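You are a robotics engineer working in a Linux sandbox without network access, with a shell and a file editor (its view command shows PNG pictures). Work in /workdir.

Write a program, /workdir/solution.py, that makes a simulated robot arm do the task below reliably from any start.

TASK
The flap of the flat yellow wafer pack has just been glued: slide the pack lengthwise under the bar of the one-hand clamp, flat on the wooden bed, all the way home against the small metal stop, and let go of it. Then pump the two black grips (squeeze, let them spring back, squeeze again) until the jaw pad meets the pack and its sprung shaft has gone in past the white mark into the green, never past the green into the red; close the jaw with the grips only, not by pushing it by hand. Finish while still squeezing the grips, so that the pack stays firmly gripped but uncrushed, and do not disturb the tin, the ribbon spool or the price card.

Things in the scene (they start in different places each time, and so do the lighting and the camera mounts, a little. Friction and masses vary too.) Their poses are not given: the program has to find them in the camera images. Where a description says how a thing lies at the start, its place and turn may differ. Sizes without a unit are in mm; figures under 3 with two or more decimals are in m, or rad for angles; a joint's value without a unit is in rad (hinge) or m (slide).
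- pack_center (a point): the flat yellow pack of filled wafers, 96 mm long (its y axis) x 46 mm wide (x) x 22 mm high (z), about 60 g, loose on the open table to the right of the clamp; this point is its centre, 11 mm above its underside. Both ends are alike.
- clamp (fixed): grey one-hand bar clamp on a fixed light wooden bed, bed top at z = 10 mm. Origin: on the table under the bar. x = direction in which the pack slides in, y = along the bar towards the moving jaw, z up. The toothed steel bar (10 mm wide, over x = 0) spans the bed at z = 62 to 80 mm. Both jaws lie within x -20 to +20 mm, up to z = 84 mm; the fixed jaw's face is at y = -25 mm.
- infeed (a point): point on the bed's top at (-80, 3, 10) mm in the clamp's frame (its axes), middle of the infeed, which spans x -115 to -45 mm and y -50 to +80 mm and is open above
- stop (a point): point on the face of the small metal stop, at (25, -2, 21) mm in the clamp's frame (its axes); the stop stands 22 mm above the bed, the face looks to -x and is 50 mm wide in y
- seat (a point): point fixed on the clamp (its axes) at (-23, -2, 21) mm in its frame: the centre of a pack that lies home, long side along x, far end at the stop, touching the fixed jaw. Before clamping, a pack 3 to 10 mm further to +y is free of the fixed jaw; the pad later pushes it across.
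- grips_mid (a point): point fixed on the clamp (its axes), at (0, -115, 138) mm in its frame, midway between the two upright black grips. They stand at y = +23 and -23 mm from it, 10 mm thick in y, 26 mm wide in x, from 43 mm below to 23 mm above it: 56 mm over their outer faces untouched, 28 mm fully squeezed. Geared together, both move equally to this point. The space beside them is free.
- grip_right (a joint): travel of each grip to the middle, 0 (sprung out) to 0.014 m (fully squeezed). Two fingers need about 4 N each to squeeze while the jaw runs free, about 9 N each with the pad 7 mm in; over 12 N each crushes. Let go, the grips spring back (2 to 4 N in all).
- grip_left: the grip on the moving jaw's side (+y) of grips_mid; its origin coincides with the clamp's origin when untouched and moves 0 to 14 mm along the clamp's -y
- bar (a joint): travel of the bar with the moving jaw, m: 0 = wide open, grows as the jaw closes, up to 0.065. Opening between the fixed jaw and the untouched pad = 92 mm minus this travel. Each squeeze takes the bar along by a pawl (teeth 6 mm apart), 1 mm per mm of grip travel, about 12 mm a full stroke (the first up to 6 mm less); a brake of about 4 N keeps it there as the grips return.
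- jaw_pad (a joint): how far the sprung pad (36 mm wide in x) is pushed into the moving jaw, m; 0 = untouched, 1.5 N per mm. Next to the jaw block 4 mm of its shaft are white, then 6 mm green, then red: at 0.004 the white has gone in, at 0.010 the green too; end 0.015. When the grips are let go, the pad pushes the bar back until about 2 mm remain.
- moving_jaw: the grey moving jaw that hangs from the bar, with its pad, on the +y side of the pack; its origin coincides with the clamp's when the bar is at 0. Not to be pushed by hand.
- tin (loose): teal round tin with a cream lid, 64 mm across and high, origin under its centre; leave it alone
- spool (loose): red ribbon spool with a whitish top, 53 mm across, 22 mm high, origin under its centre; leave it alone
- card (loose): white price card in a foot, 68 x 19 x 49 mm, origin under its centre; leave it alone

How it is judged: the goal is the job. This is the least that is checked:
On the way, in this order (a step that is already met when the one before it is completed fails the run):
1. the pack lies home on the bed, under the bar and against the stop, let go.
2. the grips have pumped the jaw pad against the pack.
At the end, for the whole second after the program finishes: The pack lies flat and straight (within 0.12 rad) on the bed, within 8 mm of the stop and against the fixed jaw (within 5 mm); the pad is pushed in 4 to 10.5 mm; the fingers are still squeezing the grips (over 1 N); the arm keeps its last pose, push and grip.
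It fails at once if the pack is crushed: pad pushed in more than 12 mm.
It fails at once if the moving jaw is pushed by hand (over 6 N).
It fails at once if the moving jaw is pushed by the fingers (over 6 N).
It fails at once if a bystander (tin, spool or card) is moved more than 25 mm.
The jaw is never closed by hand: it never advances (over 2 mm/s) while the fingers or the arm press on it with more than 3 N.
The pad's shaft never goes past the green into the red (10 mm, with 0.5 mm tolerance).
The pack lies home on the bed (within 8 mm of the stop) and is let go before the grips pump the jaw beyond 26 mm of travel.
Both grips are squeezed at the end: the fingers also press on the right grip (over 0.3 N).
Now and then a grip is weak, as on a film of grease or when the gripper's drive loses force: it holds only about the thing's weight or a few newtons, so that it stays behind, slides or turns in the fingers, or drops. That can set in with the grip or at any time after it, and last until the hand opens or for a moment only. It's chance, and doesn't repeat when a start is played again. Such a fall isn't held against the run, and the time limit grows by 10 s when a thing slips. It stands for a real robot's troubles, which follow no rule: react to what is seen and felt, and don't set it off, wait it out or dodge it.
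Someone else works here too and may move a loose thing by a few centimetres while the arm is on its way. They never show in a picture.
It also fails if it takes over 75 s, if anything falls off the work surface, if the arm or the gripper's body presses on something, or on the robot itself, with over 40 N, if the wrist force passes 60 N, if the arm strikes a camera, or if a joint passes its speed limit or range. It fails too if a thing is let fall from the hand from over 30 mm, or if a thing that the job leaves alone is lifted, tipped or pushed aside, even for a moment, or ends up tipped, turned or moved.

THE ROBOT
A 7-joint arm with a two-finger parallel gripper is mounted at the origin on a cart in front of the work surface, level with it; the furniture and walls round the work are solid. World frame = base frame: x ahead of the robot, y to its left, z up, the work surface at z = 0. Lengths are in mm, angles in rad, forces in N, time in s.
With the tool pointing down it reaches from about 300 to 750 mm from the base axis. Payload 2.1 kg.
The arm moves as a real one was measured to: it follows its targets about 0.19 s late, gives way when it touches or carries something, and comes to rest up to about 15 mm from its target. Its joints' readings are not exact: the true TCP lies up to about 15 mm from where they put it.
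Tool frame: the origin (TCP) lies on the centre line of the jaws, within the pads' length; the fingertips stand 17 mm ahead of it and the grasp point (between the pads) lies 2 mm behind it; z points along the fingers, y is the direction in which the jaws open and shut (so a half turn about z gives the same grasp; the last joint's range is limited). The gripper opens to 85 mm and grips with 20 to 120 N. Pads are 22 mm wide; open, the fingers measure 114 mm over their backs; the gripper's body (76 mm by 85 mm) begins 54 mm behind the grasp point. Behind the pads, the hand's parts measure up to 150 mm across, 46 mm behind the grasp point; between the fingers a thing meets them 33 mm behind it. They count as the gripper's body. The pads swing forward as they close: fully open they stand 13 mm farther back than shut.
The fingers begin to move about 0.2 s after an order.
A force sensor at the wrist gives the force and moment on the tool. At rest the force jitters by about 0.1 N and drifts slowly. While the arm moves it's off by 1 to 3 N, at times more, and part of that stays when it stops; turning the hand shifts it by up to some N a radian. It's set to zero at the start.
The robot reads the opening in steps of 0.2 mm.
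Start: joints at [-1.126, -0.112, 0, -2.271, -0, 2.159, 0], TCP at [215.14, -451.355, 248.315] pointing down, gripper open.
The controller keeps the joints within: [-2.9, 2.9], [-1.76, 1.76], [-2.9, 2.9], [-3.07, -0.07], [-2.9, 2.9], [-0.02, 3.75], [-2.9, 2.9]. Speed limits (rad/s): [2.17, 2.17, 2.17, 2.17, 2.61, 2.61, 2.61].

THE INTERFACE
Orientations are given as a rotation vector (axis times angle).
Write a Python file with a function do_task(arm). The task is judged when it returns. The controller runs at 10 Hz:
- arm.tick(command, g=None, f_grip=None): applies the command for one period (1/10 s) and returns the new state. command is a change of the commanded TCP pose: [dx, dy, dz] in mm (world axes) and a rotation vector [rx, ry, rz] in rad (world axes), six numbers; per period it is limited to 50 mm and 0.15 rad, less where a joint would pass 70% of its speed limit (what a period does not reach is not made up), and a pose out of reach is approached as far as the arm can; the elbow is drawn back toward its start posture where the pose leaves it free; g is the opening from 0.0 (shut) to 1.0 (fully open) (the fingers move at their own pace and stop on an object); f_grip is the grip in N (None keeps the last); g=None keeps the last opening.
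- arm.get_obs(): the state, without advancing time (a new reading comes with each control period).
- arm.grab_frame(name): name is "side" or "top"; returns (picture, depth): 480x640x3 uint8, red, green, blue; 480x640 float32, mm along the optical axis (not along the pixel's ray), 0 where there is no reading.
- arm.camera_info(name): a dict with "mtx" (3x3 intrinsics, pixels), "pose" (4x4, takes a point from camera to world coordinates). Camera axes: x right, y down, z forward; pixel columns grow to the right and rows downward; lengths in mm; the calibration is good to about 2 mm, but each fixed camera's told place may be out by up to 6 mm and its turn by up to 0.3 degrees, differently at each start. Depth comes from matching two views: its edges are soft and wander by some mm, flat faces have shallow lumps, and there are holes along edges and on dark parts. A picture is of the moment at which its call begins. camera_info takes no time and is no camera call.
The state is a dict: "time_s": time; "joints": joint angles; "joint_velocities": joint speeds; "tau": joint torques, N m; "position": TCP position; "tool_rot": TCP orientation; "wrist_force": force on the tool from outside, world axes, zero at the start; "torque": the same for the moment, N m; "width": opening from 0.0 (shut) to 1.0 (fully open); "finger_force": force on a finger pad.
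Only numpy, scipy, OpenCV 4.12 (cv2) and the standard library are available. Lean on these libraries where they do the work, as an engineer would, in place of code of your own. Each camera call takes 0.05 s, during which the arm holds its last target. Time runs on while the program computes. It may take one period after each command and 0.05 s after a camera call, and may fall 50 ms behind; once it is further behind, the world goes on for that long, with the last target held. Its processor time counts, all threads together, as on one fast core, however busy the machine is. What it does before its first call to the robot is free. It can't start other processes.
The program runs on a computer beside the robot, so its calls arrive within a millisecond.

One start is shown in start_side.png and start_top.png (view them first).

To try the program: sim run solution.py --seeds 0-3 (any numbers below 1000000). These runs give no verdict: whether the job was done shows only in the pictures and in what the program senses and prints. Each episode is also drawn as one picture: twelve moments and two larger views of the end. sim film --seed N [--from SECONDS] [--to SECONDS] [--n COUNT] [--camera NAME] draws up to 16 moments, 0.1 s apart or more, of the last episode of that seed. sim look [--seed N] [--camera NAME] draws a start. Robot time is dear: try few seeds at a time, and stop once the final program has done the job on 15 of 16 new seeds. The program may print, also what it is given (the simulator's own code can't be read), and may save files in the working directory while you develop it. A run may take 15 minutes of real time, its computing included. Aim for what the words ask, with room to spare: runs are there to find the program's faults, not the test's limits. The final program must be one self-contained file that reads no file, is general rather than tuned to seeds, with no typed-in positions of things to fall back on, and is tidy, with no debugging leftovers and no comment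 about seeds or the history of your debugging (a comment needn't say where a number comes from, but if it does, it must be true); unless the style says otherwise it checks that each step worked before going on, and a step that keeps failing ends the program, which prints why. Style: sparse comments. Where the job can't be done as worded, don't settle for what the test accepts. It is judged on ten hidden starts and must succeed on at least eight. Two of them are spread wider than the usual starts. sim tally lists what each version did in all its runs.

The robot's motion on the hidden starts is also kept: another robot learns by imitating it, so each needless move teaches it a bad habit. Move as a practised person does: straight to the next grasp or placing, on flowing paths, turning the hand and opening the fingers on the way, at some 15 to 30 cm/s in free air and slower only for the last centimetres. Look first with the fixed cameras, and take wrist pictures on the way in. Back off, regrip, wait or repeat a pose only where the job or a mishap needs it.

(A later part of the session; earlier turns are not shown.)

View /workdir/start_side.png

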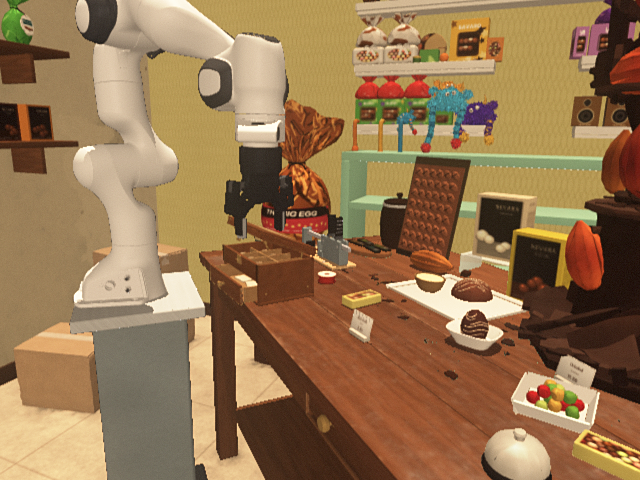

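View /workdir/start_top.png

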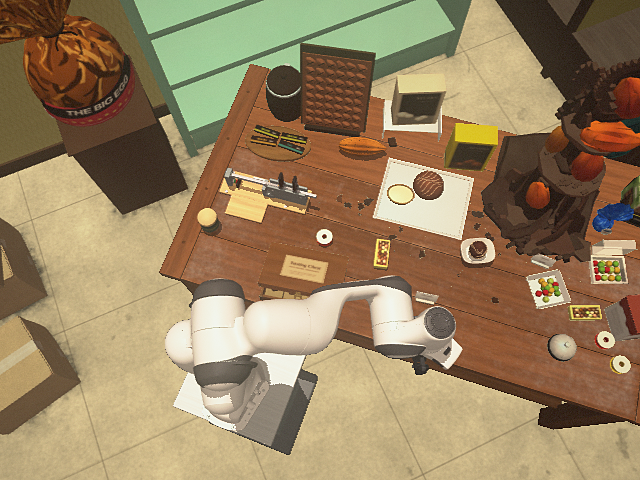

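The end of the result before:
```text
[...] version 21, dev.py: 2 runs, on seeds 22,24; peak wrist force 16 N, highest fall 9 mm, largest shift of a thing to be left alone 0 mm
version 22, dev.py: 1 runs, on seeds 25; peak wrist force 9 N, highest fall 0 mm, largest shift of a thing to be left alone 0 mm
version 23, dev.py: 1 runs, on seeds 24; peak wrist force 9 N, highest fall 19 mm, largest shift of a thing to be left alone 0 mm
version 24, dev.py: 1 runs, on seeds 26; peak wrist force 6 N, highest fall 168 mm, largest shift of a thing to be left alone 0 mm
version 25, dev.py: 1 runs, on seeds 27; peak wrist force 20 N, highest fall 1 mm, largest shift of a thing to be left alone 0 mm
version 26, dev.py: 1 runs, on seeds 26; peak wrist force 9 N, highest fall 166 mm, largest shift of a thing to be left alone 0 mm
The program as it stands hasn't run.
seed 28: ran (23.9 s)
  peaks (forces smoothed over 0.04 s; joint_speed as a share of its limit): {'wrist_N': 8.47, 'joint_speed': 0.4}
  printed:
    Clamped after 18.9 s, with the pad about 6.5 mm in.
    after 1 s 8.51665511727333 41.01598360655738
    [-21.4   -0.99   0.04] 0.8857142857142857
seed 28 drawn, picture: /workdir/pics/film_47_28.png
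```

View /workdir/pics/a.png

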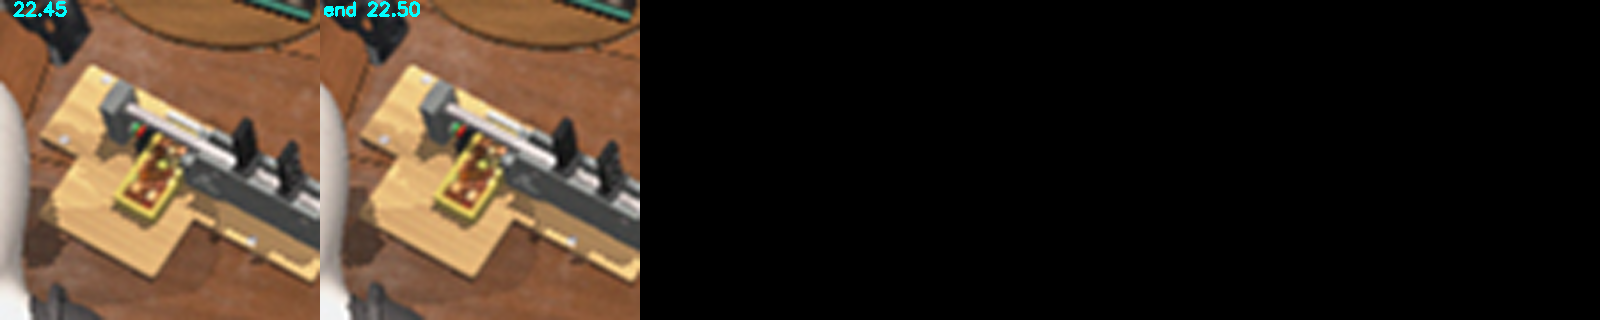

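```bash
cd /workdir; sed -n '1,/^class Job/p' solution.py; awk 'length>120' solution.py; wc -l solution.py
```

```bash
cd /workdir; sim run solution.py --seeds 100-107 | grep -v 'printed:'; sim tally | tail -2
```

```text
"""Slide the wafer pack into the one-hand clamp and pump the clamp shut.

Lengths are in mm. A pose on the table is (x, y, yaw) and a pose of the hand is
(x, y, z, yaw), both as the top camera sees them.
"""
import itertools

import cv2
import numpy as np
from scipy.ndimage import map_coordinates
from scipy.optimize import least_squares
from scipy.spatial.transform import Rotation

cv2.setNumThreads(1)

PACK = np.array([96.0, 46.0, 22.0])
REACH_LOW, REACH_HIGH = (300, -560), (710, 420)

# In the clamp's frame.
BED = np.array([(45, -182), (-45, -182), (-45, -50), (-115, -50),
                (-115, 80), (-45, 80), (-45, 122), (45, 122)], float)
BED_Z = 10.0
BED_TOP = np.c_[BED, np.full(len(BED), BED_Z)]
SEAT_X = -23.0
ENTRY_X, ENTRY_Y, LANE_Y = -75.0, 8.0, 2.5
HAND_LIMIT_X = -42.0
GRIPS_Y, GRIPS_TOP = -115.0, 161.0
GRIPS_OUT, GRIPS_IN = 56.0, 28.0

OVERHANG = 31.0  # from the TCP to the centre of the held pack
GRASP_Z = 20.0
LAY_SWEEP = 125.0  # longer than a hanging pack, so that it is dragged flat and not pushed into the hand
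PICK_OPENING = 70.0
# Ways to take the pack, each with its cost.
TURNS = (0, 0), (-np.pi, 11), (np.pi, 11)
OVERHANGS = (OVERHANG, 0), (25, 4), (35, 4), (10, 22), (-10, 26), (-30, 30)
OPENINGS = (PICK_OPENING, 0), (61, 5)
GRIP_FORCE, LEAST_FORCE = 45.0, 20.0
PAD_TARGET = 7.0
PAD_RATE = 0.75  # N on each finger per mm of pad travel
GRIP_RATE = 0.038  # N on each finger per mm of closing, from the grips' return spring
FULL_OPENING = 85.0

CUBE = np.array([(x, y, z) for x in (-.5, .5) for y in (-.5, .5) for z in (-.5, .5)])
SQUARE = np.array([(-.5, -.5), (.5, -.5), (.5, .5), (-.5, .5)])
UP = np.array([0, 0, 1.0, 0])


class Mishap(Exception):
    """A step went wrong and can be tried again."""


class Failure(Exception):
    """The job cannot go on."""


# ---------------------------------------------------------------- geometry

def rot_z(yaw):
    c, s = np.cos(yaw), np.sin(yaw)
    return np.array([[c, -s, 0], [s, c, 0], [0, 0, 1]])


def place(pose, points):
    return np.asarray(points) @ rot_z(pose[-1]).T + [pose[0], pose[1], 0]


def within(pose, points):
    return (np.asarray(points) - [pose[0], pose[1], 0]) @ rot_z(pose[-1])


def hand_pose(pose, x, y, z):
    return np.r_[place(pose, (x, y, z)), pose[-1]]


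def nearest_half_turn(yaw, near):
    return near + (yaw - near + np.pi / 2) % np.pi - np.pi / 2


def bend(a, corner, b):
    t = np.linspace(0, 1, 25)[:, None]
    return (1 - t) ** 2 * a + 2 * t * (1 - t) * corner + t ** 2 * b


def arch(start, end, height, rise=30, drop=25, sweep=130):
    """Straight up by rise, over at height, straight down by drop."""
    a, b = start.copy(), end.copy()
    a[2], b[2] = max(height, start[2]), max(height, end[2] + drop)
    share = min(0.5, sweep / (np.linalg.norm((b - a)[:2]) + 1))
    return np.vstack([start, bend(start + min(rise, a[2] - start[2]) * UP, a, a + share * (b - a)),
                      bend(b + share * (a - b), b, end + drop * UP), end])


def box(half_x, y0, y1, z0, z1):
    return CUBE * (2 * half_x, y1 - y0, z1 - z0) + (0, (y0 + y1) / 2, (z0 + z1) / 2)


def drum(radius, *heights):
    a = np.linspace(0, 2 * np.pi, 24, endpoint=False)
    return np.vstack([np.c_[radius * np.cos(a), radius * np.sin(a), np.full(24, z)] for z in heights])


def gripper_shape(opening):
    """The gripper's black parts in the tool frame."""
    swing = np.array([0, (opening - FULL_OPENING) / 2, np.sqrt(57 ** 2 - (opening / 2 - 5) ** 2) - 43])
    finger = [box(9, 42, 52, -42, -2) + swing, box(11, 43, 68, -98, -42) + swing,
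              np.vstack([box(4, 38, 50, -47, -39) + swing, box(4, 10, 24, -79, -71)])]
    return finger + [part * (1, -1, 1) for part in finger] + [box(15, -36, 36, -111, -58), drum(35, -111, -155)]


FLANGE = drum(35, -155, -165)
WRIST_CAP = drum(33.8, 0) @ np.array([[1, 0, 0.24], [0, 1, 0], [0, 0, 1]]) + (8, 5, -337)
PACK_LABEL = np.c_[SQUARE * (PACK[:2] - 14), np.full(4, PACK[2] / 2)]


# ---------------------------------------------------------------- vision

class Camera:
    def __init__(self, arm, name):
        info = arm.camera_info(name)
        self.arm, self.name = arm, name
        self.mtx, self.pose = np.array(info["mtx"]), np.array(info["pose"])
        self.rgb = self.depth = None

    def snap(self):
        self.rgb, self.depth = self.arm.grab_frame(self.name)

    def project(self, points):
        p = (points - self.pose[:3, 3]) @ self.pose[:3, :3] @ self.mtx.T
        return p[..., :2] / p[..., 2:]

    def jacobian(self, point):
        return (self.project(point + np.eye(3)) - self.project(point)).T

    def plan_view(self, image, low, high, z, step):
        """The plane at height z, with columns along x and rows along y."""
        plane = np.array([[step, 0, low[0]], [0, step, low[1]], [0, 0, z], [0, 0, 1.0]])
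        homography = self.mtx @ np.linalg.inv(self.pose)[:3] @ plane
        size = tuple(int(n) for n in (high - low) / step)
        return cv2.warpPerspective(image, homography, size, flags=cv2.INTER_LINEAR | cv2.WARP_INVERSE_MAP)

    def cloud(self):
        """World points of every second pixel; those without a reading lie at the camera."""
        v, u = np.mgrid[:480:2, :640:2]
        rays = np.dstack([u, v, np.ones_like(u)]) @ (self.pose[:3, :3] @ np.linalg.inv(self.mtx)).T
        return rays * self.depth[::2, ::2, None] + self.pose[:3, 3]


def yellowness(rgb, strict=False):
    """Strict also rejects the bed, which looks yellow where it is overexposed."""
    r, g, b = cv2.split(rgb.astype(np.float32))
    least = 0.14 + 0.16 * np.clip((g - 200) / 25, 0, 1) if strict else 0.06
    return np.clip((g - b - 1.1 * np.abs(r - g) - least * g) / ((0.14 if strict else 0.2) * g + 8), 0, 1)


def paleness(rgb):
    r, g, b = cv2.split(rgb.astype(np.float32))
    return g / 255 * np.clip((r - b) / (0.25 * r + 1), 0, 1)


def whiteness(rgb, darkest):
    r, g, b = cv2.split(rgb)
    return ((b > 0.6 * r) & (g > darkest)).astype(np.float32)


def coloured_like(cam, point, brighter):
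    """A measure of how far pixels share the hue seen at a point without being much brighter."""
    patch = cv2.getRectSubPix(cam.rgb, (11, 11), tuple(np.clip(cam.project(point), 0, (639, 479))))
    colour = np.median(patch.reshape(-1, 3), 0) + 1

    def likeness(rgb):
        grey = rgb.mean(2)
        tint = np.abs(rgb - grey[..., None] * colour / colour.mean()).sum(2) / (grey + 25)
        dark = np.clip(0.5 + (colour.mean() + brighter - grey) / 50, 0, 1)
        return (np.clip((0.22 - tint) / 0.1, 0, 1) * dark).astype(np.float32)

    return likeness


def match_plan(cam, image, low, high, z, step, layers, yaws):
    """(score, pose) of a flat template that is painted in (polygon, value) layers."""
    half = int(max(np.linalg.norm(p, axis=1).max() for p, _ in layers) / step) + 3
    view = cam.plan_view(image, np.subtract(low, half * step), np.add(high, half * step), z, step)
    matches = []
    for yaw in yaws:
        template = np.zeros((2 * half + 1,) * 2, np.float32)
        for polygon, value in layers:
            px = polygon @ rot_z(yaw)[:2, :2].T / step + half
            cv2.fillPoly(template, [np.round(px * 16).astype(np.int32)], value, shift=4)
        template /= np.where(template > 0, np.sum(template > 0), np.sum(template < 0))
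        _, score, _, at = cv2.minMaxLoc(cv2.matchTemplate(view, template, cv2.TM_CCORR))
        matches.append((score, low[0] + at[0] * step, low[1] + at[1] * step, yaw))
    score, *pose = max(matches)
    return score, np.array(pose)


def match_solid(cam, feature, parts, holes, reach, zoom=3):
    """(score, pixel shift) that lays convex parts, less the holes, on the picture."""
    pixels = [cam.project(part) for part in parts + holes]
    low = np.floor(np.vstack(pixels).min(0)) - 4
    size = (np.ceil(np.vstack(pixels).max(0)) + 5 - low).astype(int)
    mask = np.zeros(size[::-1] * zoom, np.float32)
    for i, px in enumerate(pixels):
        fine = np.round(((px - low + 0.5) * zoom - 0.5) * 16).astype(np.int32)
        cv2.fillConvexPoly(mask, cv2.convexHull(fine), float(i < len(parts)), shift=4)
    template = mask - cv2.GaussianBlur(mask, (0, 0), 1.5 * zoom)
    template /= template[template > 0].sum()
    patch = cv2.warpAffine(cam.rgb, np.c_[np.eye(2), reach - low], tuple(size + 2 * reach),
                           flags=cv2.INTER_NEAREST, borderMode=cv2.BORDER_REPLICATE)
    patch = cv2.resize(feature(patch), None, fx=zoom, fy=zoom)
    _, score, _, at = cv2.minMaxLoc(cv2.matchTemplate(patch, template, cv2.TM_CCORR))
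    return score, np.array(at) / zoom - reach


def fit_edges(image, outline, params, reaches, contrast):
    """Fit an outline to edges that darken outwards; also gives the share of it that fits."""
    for reach in reaches:
        model, normals = outline(params)
        px = model(params)
        t = np.arange(-reach, reach + 0.01, 0.25)
        inner, outer = (map_coordinates(image, (px[:, None] + normals[:, None] * (t + s)[:, None]).T[::-1], order=1).T
                        for s in (-0.75, 0.75))
        seen = (inner - outer).max(1) > contrast
        if seen.sum() < 12:
            return params, 0.0
        drop = (inner - outer)[seen]
        weight = np.clip(drop - 0.5 * drop.max(1)[:, None], 0, None) * (np.abs(t - t[drop.argmax(1), None]) < 1.5)
        edge = px[seen] + normals[seen] * (weight @ t / weight.sum(1))[:, None]
        fit = least_squares(lambda p: np.r_[((model(p)[seen] - edge) * normals[seen]).sum(1), 0.02 * (p - params)],
                            params, loss="soft_l1", f_scale=0.3, x_scale="jac", max_nfev=8)
        params = fit.x
    return params, np.sum(np.abs(fit.fun[:seen.sum()]) < 0.8) / len(px)


def along_edges(cam, corners):
    """Points along a chain of edges, with their outward normals in the picture."""
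    points, normals = [], []
    for a, b, d in zip(corners, corners[1:], np.diff(cam.project(corners), axis=0)):
        n = max(int(np.linalg.norm(d) / 1.2), 1)
        points.append(np.linspace(a, b, n + 2)[1:-1])
        normals.append(np.tile(np.array([d[1], -d[0]]) / np.linalg.norm(d), (n, 1)))
    return np.vstack(points), np.vstack(normals)


def pack_outline(cam, pose, floor, size=PACK):
    corners = place(pose, CUBE * size + (0, 0, floor + size[2] / 2))
    hull = cv2.convexHull(cam.project(corners).astype(np.float32), returnPoints=False)[:, 0]
    return along_edges(cam, corners[np.r_[hull, hull[0]]])


def fit_pack(cam, image, guess, floor, size=PACK):
    def outline(pose):
        points, normals = pack_outline(cam, pose, floor, size)
        local = within(pose, points)
        shown = local[:, 0] < (0 if floor else np.inf)  # on the bed the bar may hide the far half
        return lambda p: cam.project(place(p, local[shown])), normals[shown]

    return fit_edges(image, outline, guess, (3, 1.5), 0.25 if floor else 0.4)


def find_clamp(cam):
    def outline(pose):
        points, normals = along_edges(cam, place(pose, BED_TOP))
        local = within(pose, points)
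        return lambda p: cam.project(place(p, local)), normals

    image = paleness(cam.rgb)
    layers = [(BED + 14 * np.sign(BED), -1), (BED, 1), (SQUARE * (80, 340) + (22, -30), 0)]
    _, guess = match_plan(cam, image, REACH_LOW, np.add(REACH_HIGH, 40), BED_Z, 6, layers, np.arange(-1, 1.01, 0.08))
    return fit_edges(image, outline, guess, (4, 2), 0.15)


def tall_things(top):
    """Points on the things that stand on the table, without the arm."""
    cloud = top.cloud()
    height = np.where(top.depth[::2, ::2] > 0, cloud[..., 2], 0).astype(np.float32)
    solid = (cv2.medianBlur(height, 3) > height - 25) & (cv2.dilate(height, np.ones((9, 9))) < 280)
    return cloud[solid & (height > 50) & (np.linalg.norm(cloud[..., :2], axis=2) < 850)]


def white_things(top, side, step=3):
    """Points on the card and the spool: white in both views, and near a depth reading on white."""
    low, high = np.array(REACH_LOW), np.array(REACH_HIGH)
    above = cv2.morphologyEx(whiteness(top.rgb, 75), cv2.MORPH_OPEN, np.ones((3, 3)))
    beside = cv2.morphologyEx(whiteness(side.rgb, 110), cv2.MORPH_OPEN, np.ones((1, 3)))
    rough = side.cloud()[beside[::2, ::2] > 0]
    rough = rough[(rough[:, 2] > 0) & (rough[:, 2] < 60)]
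    counts = np.histogram2d(*rough.T[:2], bins=(high - low) // step, range=np.c_[low, high])[0]
    near = cv2.dilate(counts.T.astype(np.float32), np.ones((13, 13))) > 0
    beside = cv2.dilate(beside, np.ones((3, 3)))
    points = []
    for z in (8, 21, 33, 45):
        both = np.minimum(top.plan_view(above, low, high, z, step), side.plan_view(beside, low, high, z, step))
        cells = np.argwhere(near & (both > 0.5))[:, ::-1]
        points.append(np.c_[low + cells * step, np.full(len(cells), z)])
    return np.vstack(points)


def clamp_points():
    """Points on top of the clamp's body, bar, moving jaw and grips."""
    tops = [(20, -180, -25, 90), (5, -25, 55, 80), (20, 55, 110, 84), (13, GRIPS_Y - 28, GRIPS_Y + 28, GRIPS_TOP)]
    return np.array([(x, y, z) for half, y0, y1, z in tops for x in (-half, 0, half) for y in np.linspace(y0, y1, 12)])


def pack_from_above(cam, low, high, floor, ignore=None):
    image = yellowness(cam.rgb, strict=floor > 0)
    if ignore is not None:
        cv2.fillPoly(image, [np.round(cam.project(ignore)).astype(np.int32)], 0)
    layers = [(SQUARE * (PACK[:2] + grow), value) for grow, value in ((24, -1), (6, 0), (-3, 1), (-20, -1))]
    score, guess = match_plan(cam, image, low, high, floor + 0.8 * PACK[2], 4, layers, np.arange(-8, 8) * np.pi / 16)
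    return fit_pack(cam, image, guess, floor) if score > 0.17 else (guess, 0.0)


def upright_pack(cam, near):
    """(share, pose, size) of the best fit of a pack that stands on a side or an end."""
    fits, image = [], yellowness(cam.rgb)
    for size in PACK[[0, 2, 1]], PACK[[1, 2, 0]]:
        corners = CUBE * size + (0, 0, size[2] / 2)
        guess = best_turn(cam, near, np.arange(-4, 4) * np.pi / 8,
                          lambda pose: match_solid(cam, yellowness, [place(pose, corners)], [], 14, 2))
        pose, share = fit_pack(cam, image, guess, 0, size)
        fits.append((share, pose, size))
    return max(fits, key=lambda fit: fit[0])


def label_side(cam, pose, size):
    """+1 if an upright pack's label faces along its +y, else -1."""
    facing = np.sign(within(pose, cam.pose[:3, 3])[1])
    face = [(x * size[0], facing * size[1] / 2, z * size[2]) for x in (-.25, -.1, .1, .25) for z in (.35, .5, .65)]
    plain = map_coordinates(yellowness(cam.rgb), cam.project(place(pose, face)).T[::-1], order=1).mean() > 0.6
    return -facing if plain else facing


def best_turn(cam, near, turns, match):
    scores, shifts = zip(*(match(near + (0, 0, turn)) for turn in turns))
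    best = np.argmax(scores)
    move = np.linalg.solve(cam.jacobian(place(near, (0, 0, PACK[2] / 2)))[:, :2], shifts[best])
    return near + (*move, turns[best])


def match_pack(cam, pose, reach, zoom=2):
    body, label = (place(pose, part + (0, 0, PACK[2] / 2)) for part in (CUBE * PACK, PACK_LABEL))
    return match_solid(cam, yellowness, [body], [label], reach, zoom)


def pack_from_side(cam, near):
    guess = best_turn(cam, near, np.linspace(-0.6, 0.6, 9), lambda pose: match_pack(cam, pose, 26))
    return fit_pack(cam, yellowness(cam.rgb), guess, 0)


def pack_droop(cam, hand, overhang):
    """How far the held pack has swung nose down; 0 if it is level or hidden."""
    angles = np.radians(np.arange(0, 100, 12))
    scores = []
    for angle in angles:
        swing = Rotation.from_euler("y", -angle)
        body, label = (hand.carried(swing.apply(part * (1, -1, -1) + (overhang, 0, 2)) + (0, 0, 8))
                       for part in (CUBE * PACK, PACK_LABEL))
        label_shows = (label.mean(0) - body.mean(0)) @ (cam.pose[:3, 3] - label.mean(0)) > 0
        scores.append(match_solid(cam, yellowness, [body], [label] if label_shows else [], 6, 2)[0])
    return angles[np.argmax(scores)] if max(scores) > max(0.22, scores[0] + 0.08) else 0.0


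def align_on_pack(cam, pose):
    """Shift a camera's principal point so that it sees the pack at a known pose."""
    points, normals = pack_outline(cam, pose, 0)
    px = cam.project(points)
    shift, share = fit_edges(yellowness(cam.rgb), lambda _: (lambda s: px + s, normals),
                             match_pack(cam, pose, 13)[1], (2, 1.5), 0.4)
    if share > 0.3:
        cam.mtx[:2, 2] += shift
    return share > 0.3


# ---------------------------------------------------------------- motion

class Hand:
    """Steers the downward hand and trims out the arm's friction and sag."""

    LAG = np.array([0.04, 0.25, 0.37, 0.26, 0.08])  # response to the last five targets
    STIFFNESS = 37.0  # N of grip per mm of opening

    def __init__(self, arm):
        self.arm = arm
        self.offset = np.zeros(4)  # true pose less the pose the joints report
        self.read(arm.get_obs())
        self.target = self.reading.copy()
        self.sent = self.reading[:3], self.rotation
        self.history = [(-np.inf, self.target)]
        self.trim = np.zeros(6)
        self.speed = 0.0
        self.opening, self.grip = FULL_OPENING, GRIP_FORCE
        self.forces = [self.force]

    @property
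    def pose(self):
        return self.reading + self.offset

    @property
    def aim(self):
        return self.target + self.offset

    def read(self, state):
        self.time, self.joints = state["time_s"], state["joints"]
        self.rotation = Rotation.from_rotvec(state["tool_rot"])
        x_axis = self.rotation.apply([1, 0, 0])
        yaw = nearest_half_turn(np.arctan2(x_axis[1], x_axis[0]), self.joints[0] - self.joints[6])
        self.reading = np.r_[state["position"], yaw]
        self.force = np.array(state["wrist_force"])
        self.width, self.squeeze = state["width"] * FULL_OPENING, state["finger_force"]

    def carried(self, points):
        return self.rotation.apply(points) + self.pose[:3]

    def mean_force(self):
        return np.mean(self.forces[-3:], 0)

    def step(self, pose=None, free=np.eye(3)):
        """One period. The position is trimmed only along the rows of free."""
        target = self.target if pose is None else pose - self.offset
        self.speed = np.linalg.norm((target - self.target)[:3]) / 0.1
        self.target = target
        position = target[:3] + self.trim[:3]
        rotation = Rotation.from_rotvec(self.trim[3:]) * Rotation.from_euler("xz", [np.pi, target[3]])
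        command = np.r_[position - self.sent[0], np.clip((rotation * self.sent[1].inv()).as_rotvec(), -0.145, 0.145)]
        self.sent = position, Rotation.from_rotvec(command[3:]) * self.sent[1]
        self.read(self.arm.tick(command, self.opening / FULL_OPENING, self.grip))
        self.forces.append(self.force)
        self.history.append((self.time - 0.1, target))

        due = self.LAG @ [next(p for t, p in reversed(self.history) if t <= self.time - age)
                          for age in 0.04 + 0.1 * np.arange(len(self.LAG))]
        miss = free.T @ free @ (due - self.reading)[:3]
        turn = (Rotation.from_euler("xz", [np.pi, due[3]]) * self.rotation.inv()).as_rotvec()
        gain = np.interp(self.speed, (80, 220), (0.28, 0.1))
        self.trim[:3] = np.clip(self.trim[:3] + gain * miss, -18, 18)
        if len(free):
            self.trim[3:] = np.clip(self.trim[3:] + 0.7 * gain * turn, -0.05, 0.05)

    def hold(self, pose=None):
        self.step(pose, np.zeros((0, 3)))

    def follow(self, path, top_speed=270.0, end_speed=15.0, braking=225.0):
        """Run along a path, yielding after each period. Changes to the offset blend in."""
        s = np.r_[0, np.cumsum(np.linalg.norm(np.diff(path, axis=0) * (1, 1, 1, 230), axis=1))]
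        fine = np.linspace(0, s[-1], 200)
        speed = np.minimum(np.sqrt(max(self.speed, 20) ** 2 + 1200 * fine),
                           np.sqrt(end_speed ** 2 + 2 * braking * fine[::-1]))
        times = np.cumsum(fine[1] / np.minimum(speed, top_speed))
        offset, clock, last = self.offset.copy(), 0.0, self.time - 0.1
        while clock < times[-1]:
            now = self.arm.get_obs()["time_s"]
            clock, last = clock + np.clip(now - last, 0.1, 0.15), now
            offset += np.clip(self.offset - offset, -3, 3)
            along = np.interp(clock, times, fine)
            self.step(np.array([np.interp(along, s, axis) for axis in path.T]) + self.offset - offset)
            yield

    def travel(self, path, **speeds):
        for _ in self.follow(path, **speeds):
            pass

    def ease_grip(self):
        """Hold just lightly enough for the held thing to turn between the pads."""
        if self.opening == 0 and self.squeeze > LEAST_FORCE:
            self.opening = self.width + (self.squeeze - 15) / self.STIFFNESS

    def open(self, opening):
        self.opening = opening
        for _ in range(12):
            self.hold()
            if self.width > opening - 12:
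                return
        raise Failure("the fingers do not open")


# ---------------------------------------------------------------- the job

class Job:
898 solution.py
```

```text
seed 100: ran (17.3 s)
  peaks (forces smoothed over 0.04 s; joint_speed as a share of its limit): {'wrist_N': 8.55, 'joint_speed': 0.29}
    Clamped after 16.0 s, with the pad about 6.3 mm in.
seed 101: ran (18.55 s)
  peaks (forces smoothed over 0.04 s; joint_speed as a share of its limit): {'wrist_N': 9.43, 'joint_speed': 0.29}
    Clamped after 17.2 s, with the pad about 6.3 mm in.
seed 102: ran (18.55 s)
  peaks (forces smoothed over 0.04 s; joint_speed as a share of its limit): {'wrist_N': 8.74, 'joint_speed': 0.31}; upsets: ['pack was moved 26 mm at 1.3 s']
    Clamped after 17.2 s, with the pad about 6.5 mm in.
seed 103: ran (18.05 s)
  peaks (forces smoothed over 0.04 s; joint_speed as a share of its limit): {'wrist_N': 9.21, 'joint_speed': 0.33}; upsets: ['pack was moved 18 mm at 1.1 s']
    Clamped after 16.8 s, with the pad about 6.5 mm in.
seed 104: ran (19.1 s)
  peaks (forces smoothed over 0.04 s; joint_speed as a share of its limit): {'wrist_N': 8.56, 'joint_speed': 0.35}
    Clamped after 17.8 s, with the pad about 6.3 mm in.
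seed 105: ran (19.35 s)
  peaks (forces smoothed over 0.04 s; joint_speed as a share of its limit): {'wrist_N': 9.06, 'joint_speed': 0.28}; upsets: ['pack was moved 29 mm at 1.6 s']
    Clamped after 18.1 s, with the pad about 6.3 mm in.
seed 106: ran (17.25 s)
  peaks (forces smoothed over 0.04 s; joint_speed as a share of its limit): {'wrist_N': 9.36, 'joint_speed': 0.3}
    Clamped after 15.9 s, with the pad about 6.3 mm in.
seed 107: ran (18.5 s)
  peaks (forces smoothed over 0.04 s; joint_speed as a share of its limit): {'wrist_N': 9.22, 'joint_speed': 0.31}
    Clamped after 17.2 s, with the pad about 6.4 mm in.
seed 100 drawn, picture: /workdir/pics/film_55_100.png
seed 101 drawn, picture: /workdir/pics/film_55_101.png
seed 102 drawn, picture: /workdir/pics/film_55_102.png
seed 103 drawn, picture: /workdir/pics/film_55_103.png
seed 104 drawn, picture: /workdir/pics/film_55_104.png
seed 105 drawn, picture: /workdir/pics/film_55_105.png
seed 106 drawn, picture: /workdir/pics/film_55_106.png
seed 107 drawn, picture: /workdir/pics/film_55_107.png
8 run
version 27, dev.py: 1 runs, on seeds 28; peak wrist force 8 N, highest fall 0 mm, largest shift of a thing to be left alone 0 mm
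version 28, solution.py as it stands: 8 runs, on seeds 100-107; peak wrist force 9 N, highest fall 0 mm, largest shift of a thing to be left alone 0 mm
```

```bash
cd /workdir; sim run solution.py --seeds 5000-5007 | grep -v 'printed:'; sim tally | tail -1
```

```text
seed 5000: ran (19.95 s)
  peaks (forces smoothed over 0.04 s; joint_speed as a share of its limit): {'wrist_N': 8.55, 'joint_speed': 0.28}; upsets: ['pack was moved 32 mm at 1.2 s']
    Clamped after 18.6 s, with the pad about 6.5 mm in.
seed 5001: ran (18.9 s)
  peaks (forces smoothed over 0.04 s; joint_speed as a share of its limit): {'wrist_N': 9.22, 'joint_speed': 0.31}
    Clamped after 17.6 s, with the pad about 6.5 mm in.
seed 5002: ran (19.5 s)
  peaks (forces smoothed over 0.04 s; joint_speed as a share of its limit): {'wrist_N': 8.6, 'joint_speed': 0.37}; upsets: ['pack was moved 31 mm at 1.4 s']
    Clamped after 18.2 s, with the pad about 6.3 mm in.
seed 5003: ran (18.35 s)
  peaks (forces smoothed over 0.04 s; joint_speed as a share of its limit): {'wrist_N': 9.22, 'joint_speed': 0.31}; upsets: ['pack was moved 25 mm at 1.7 s']
    Clamped after 17.1 s, with the pad about 6.3 mm in.
seed 5004: ran (20.05 s)
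  peaks (forces smoothed over 0.04 s; joint_speed as a share of its limit): {'wrist_N': 9.12, 'joint_speed': 0.3}
    Clamped after 18.8 s, with the pad about 6.4 mm in.
seed 5005: ran (17.45 s)
  peaks (forces smoothed over 0.04 s; joint_speed as a share of its limit): {'wrist_N': 9.66, 'joint_speed': 0.32}
    Clamped after 16.1 s, with the pad about 6.3 mm in.
seed 5006: ran (18.35 s)
  peaks (forces smoothed over 0.04 s; joint_speed as a share of its limit): {'wrist_N': 9.34, 'joint_speed': 0.32}
    Clamped after 17.1 s, with the pad about 6.3 mm in.
seed 5007: ran (19.9 s)
  peaks (forces smoothed over 0.04 s; joint_speed as a share of its limit): {'wrist_N': 9.05, 'joint_speed': 0.29}
    Clamped after 18.6 s, with the pad about 6.6 mm in.
seed 5000 drawn, picture: /workdir/pics/film_63_5000.png
seed 5001 drawn, picture: /workdir/pics/film_63_5001.png
seed 5002 drawn, picture: /workdir/pics/film_63_5002.png
seed 5003 drawn, picture: /workdir/pics/film_63_5003.png
seed 5004 drawn, picture: /workdir/pics/film_63_5004.png
seed 5005 drawn, picture: /workdir/pics/film_63_5005.png
seed 5006 drawn, picture: /workdir/pics/film_63_5006.png
seed 5007 drawn, picture: /workdir/pics/film_63_5007.png
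8 run
version 28, solution.py as it stands: 16 runs, on seeds 100-107,5000-5007; peak wrist force 10 N, highest fall 0 mm, largest shift of a thing to be left alone 0 mm
```

View /workdir/pics/film_63_5002.png

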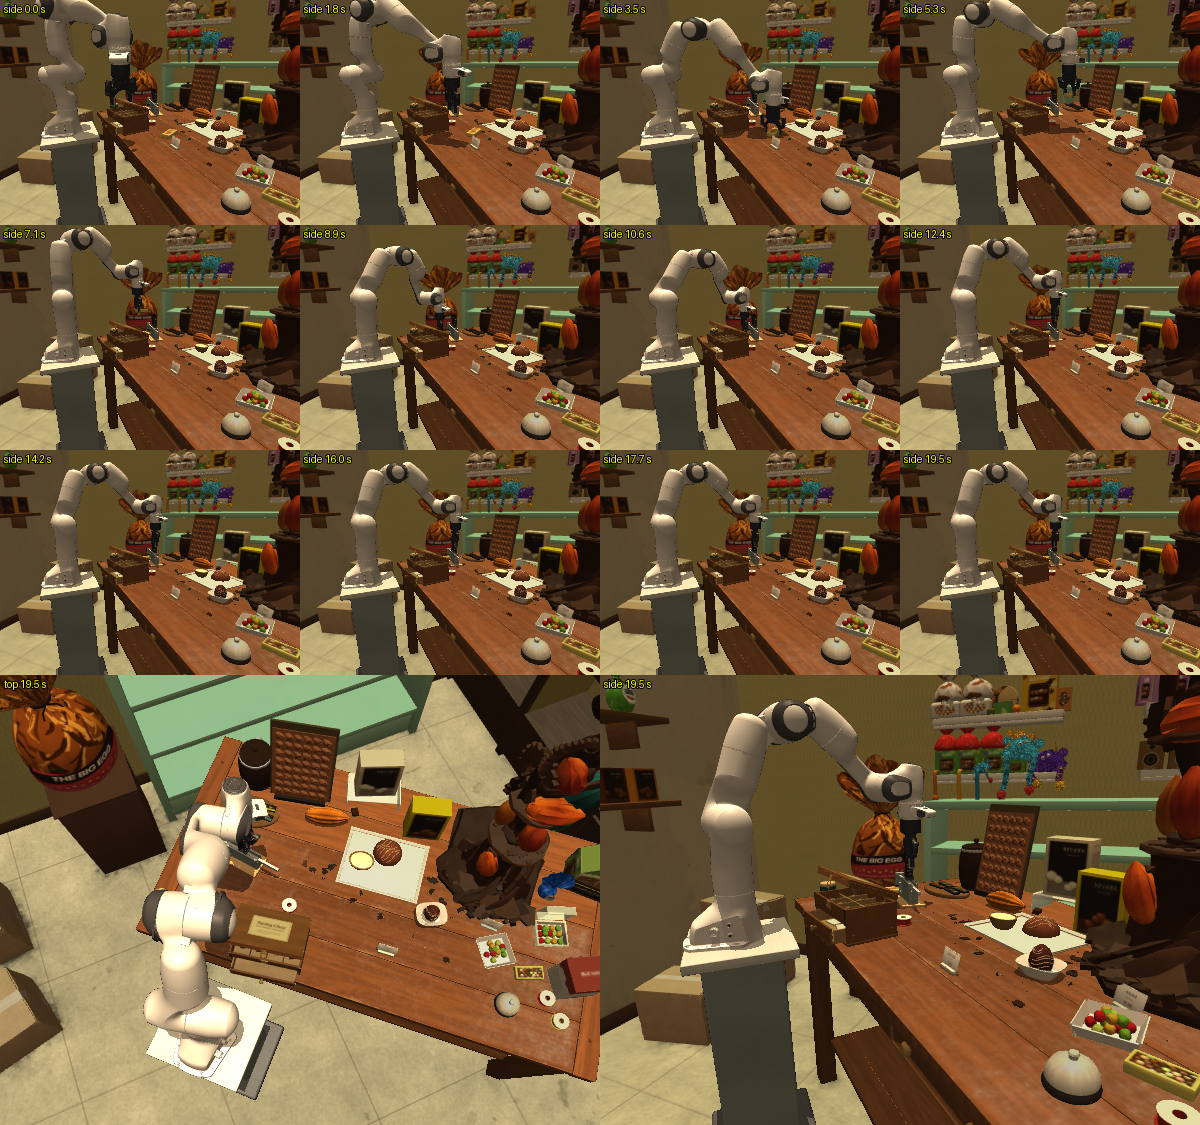

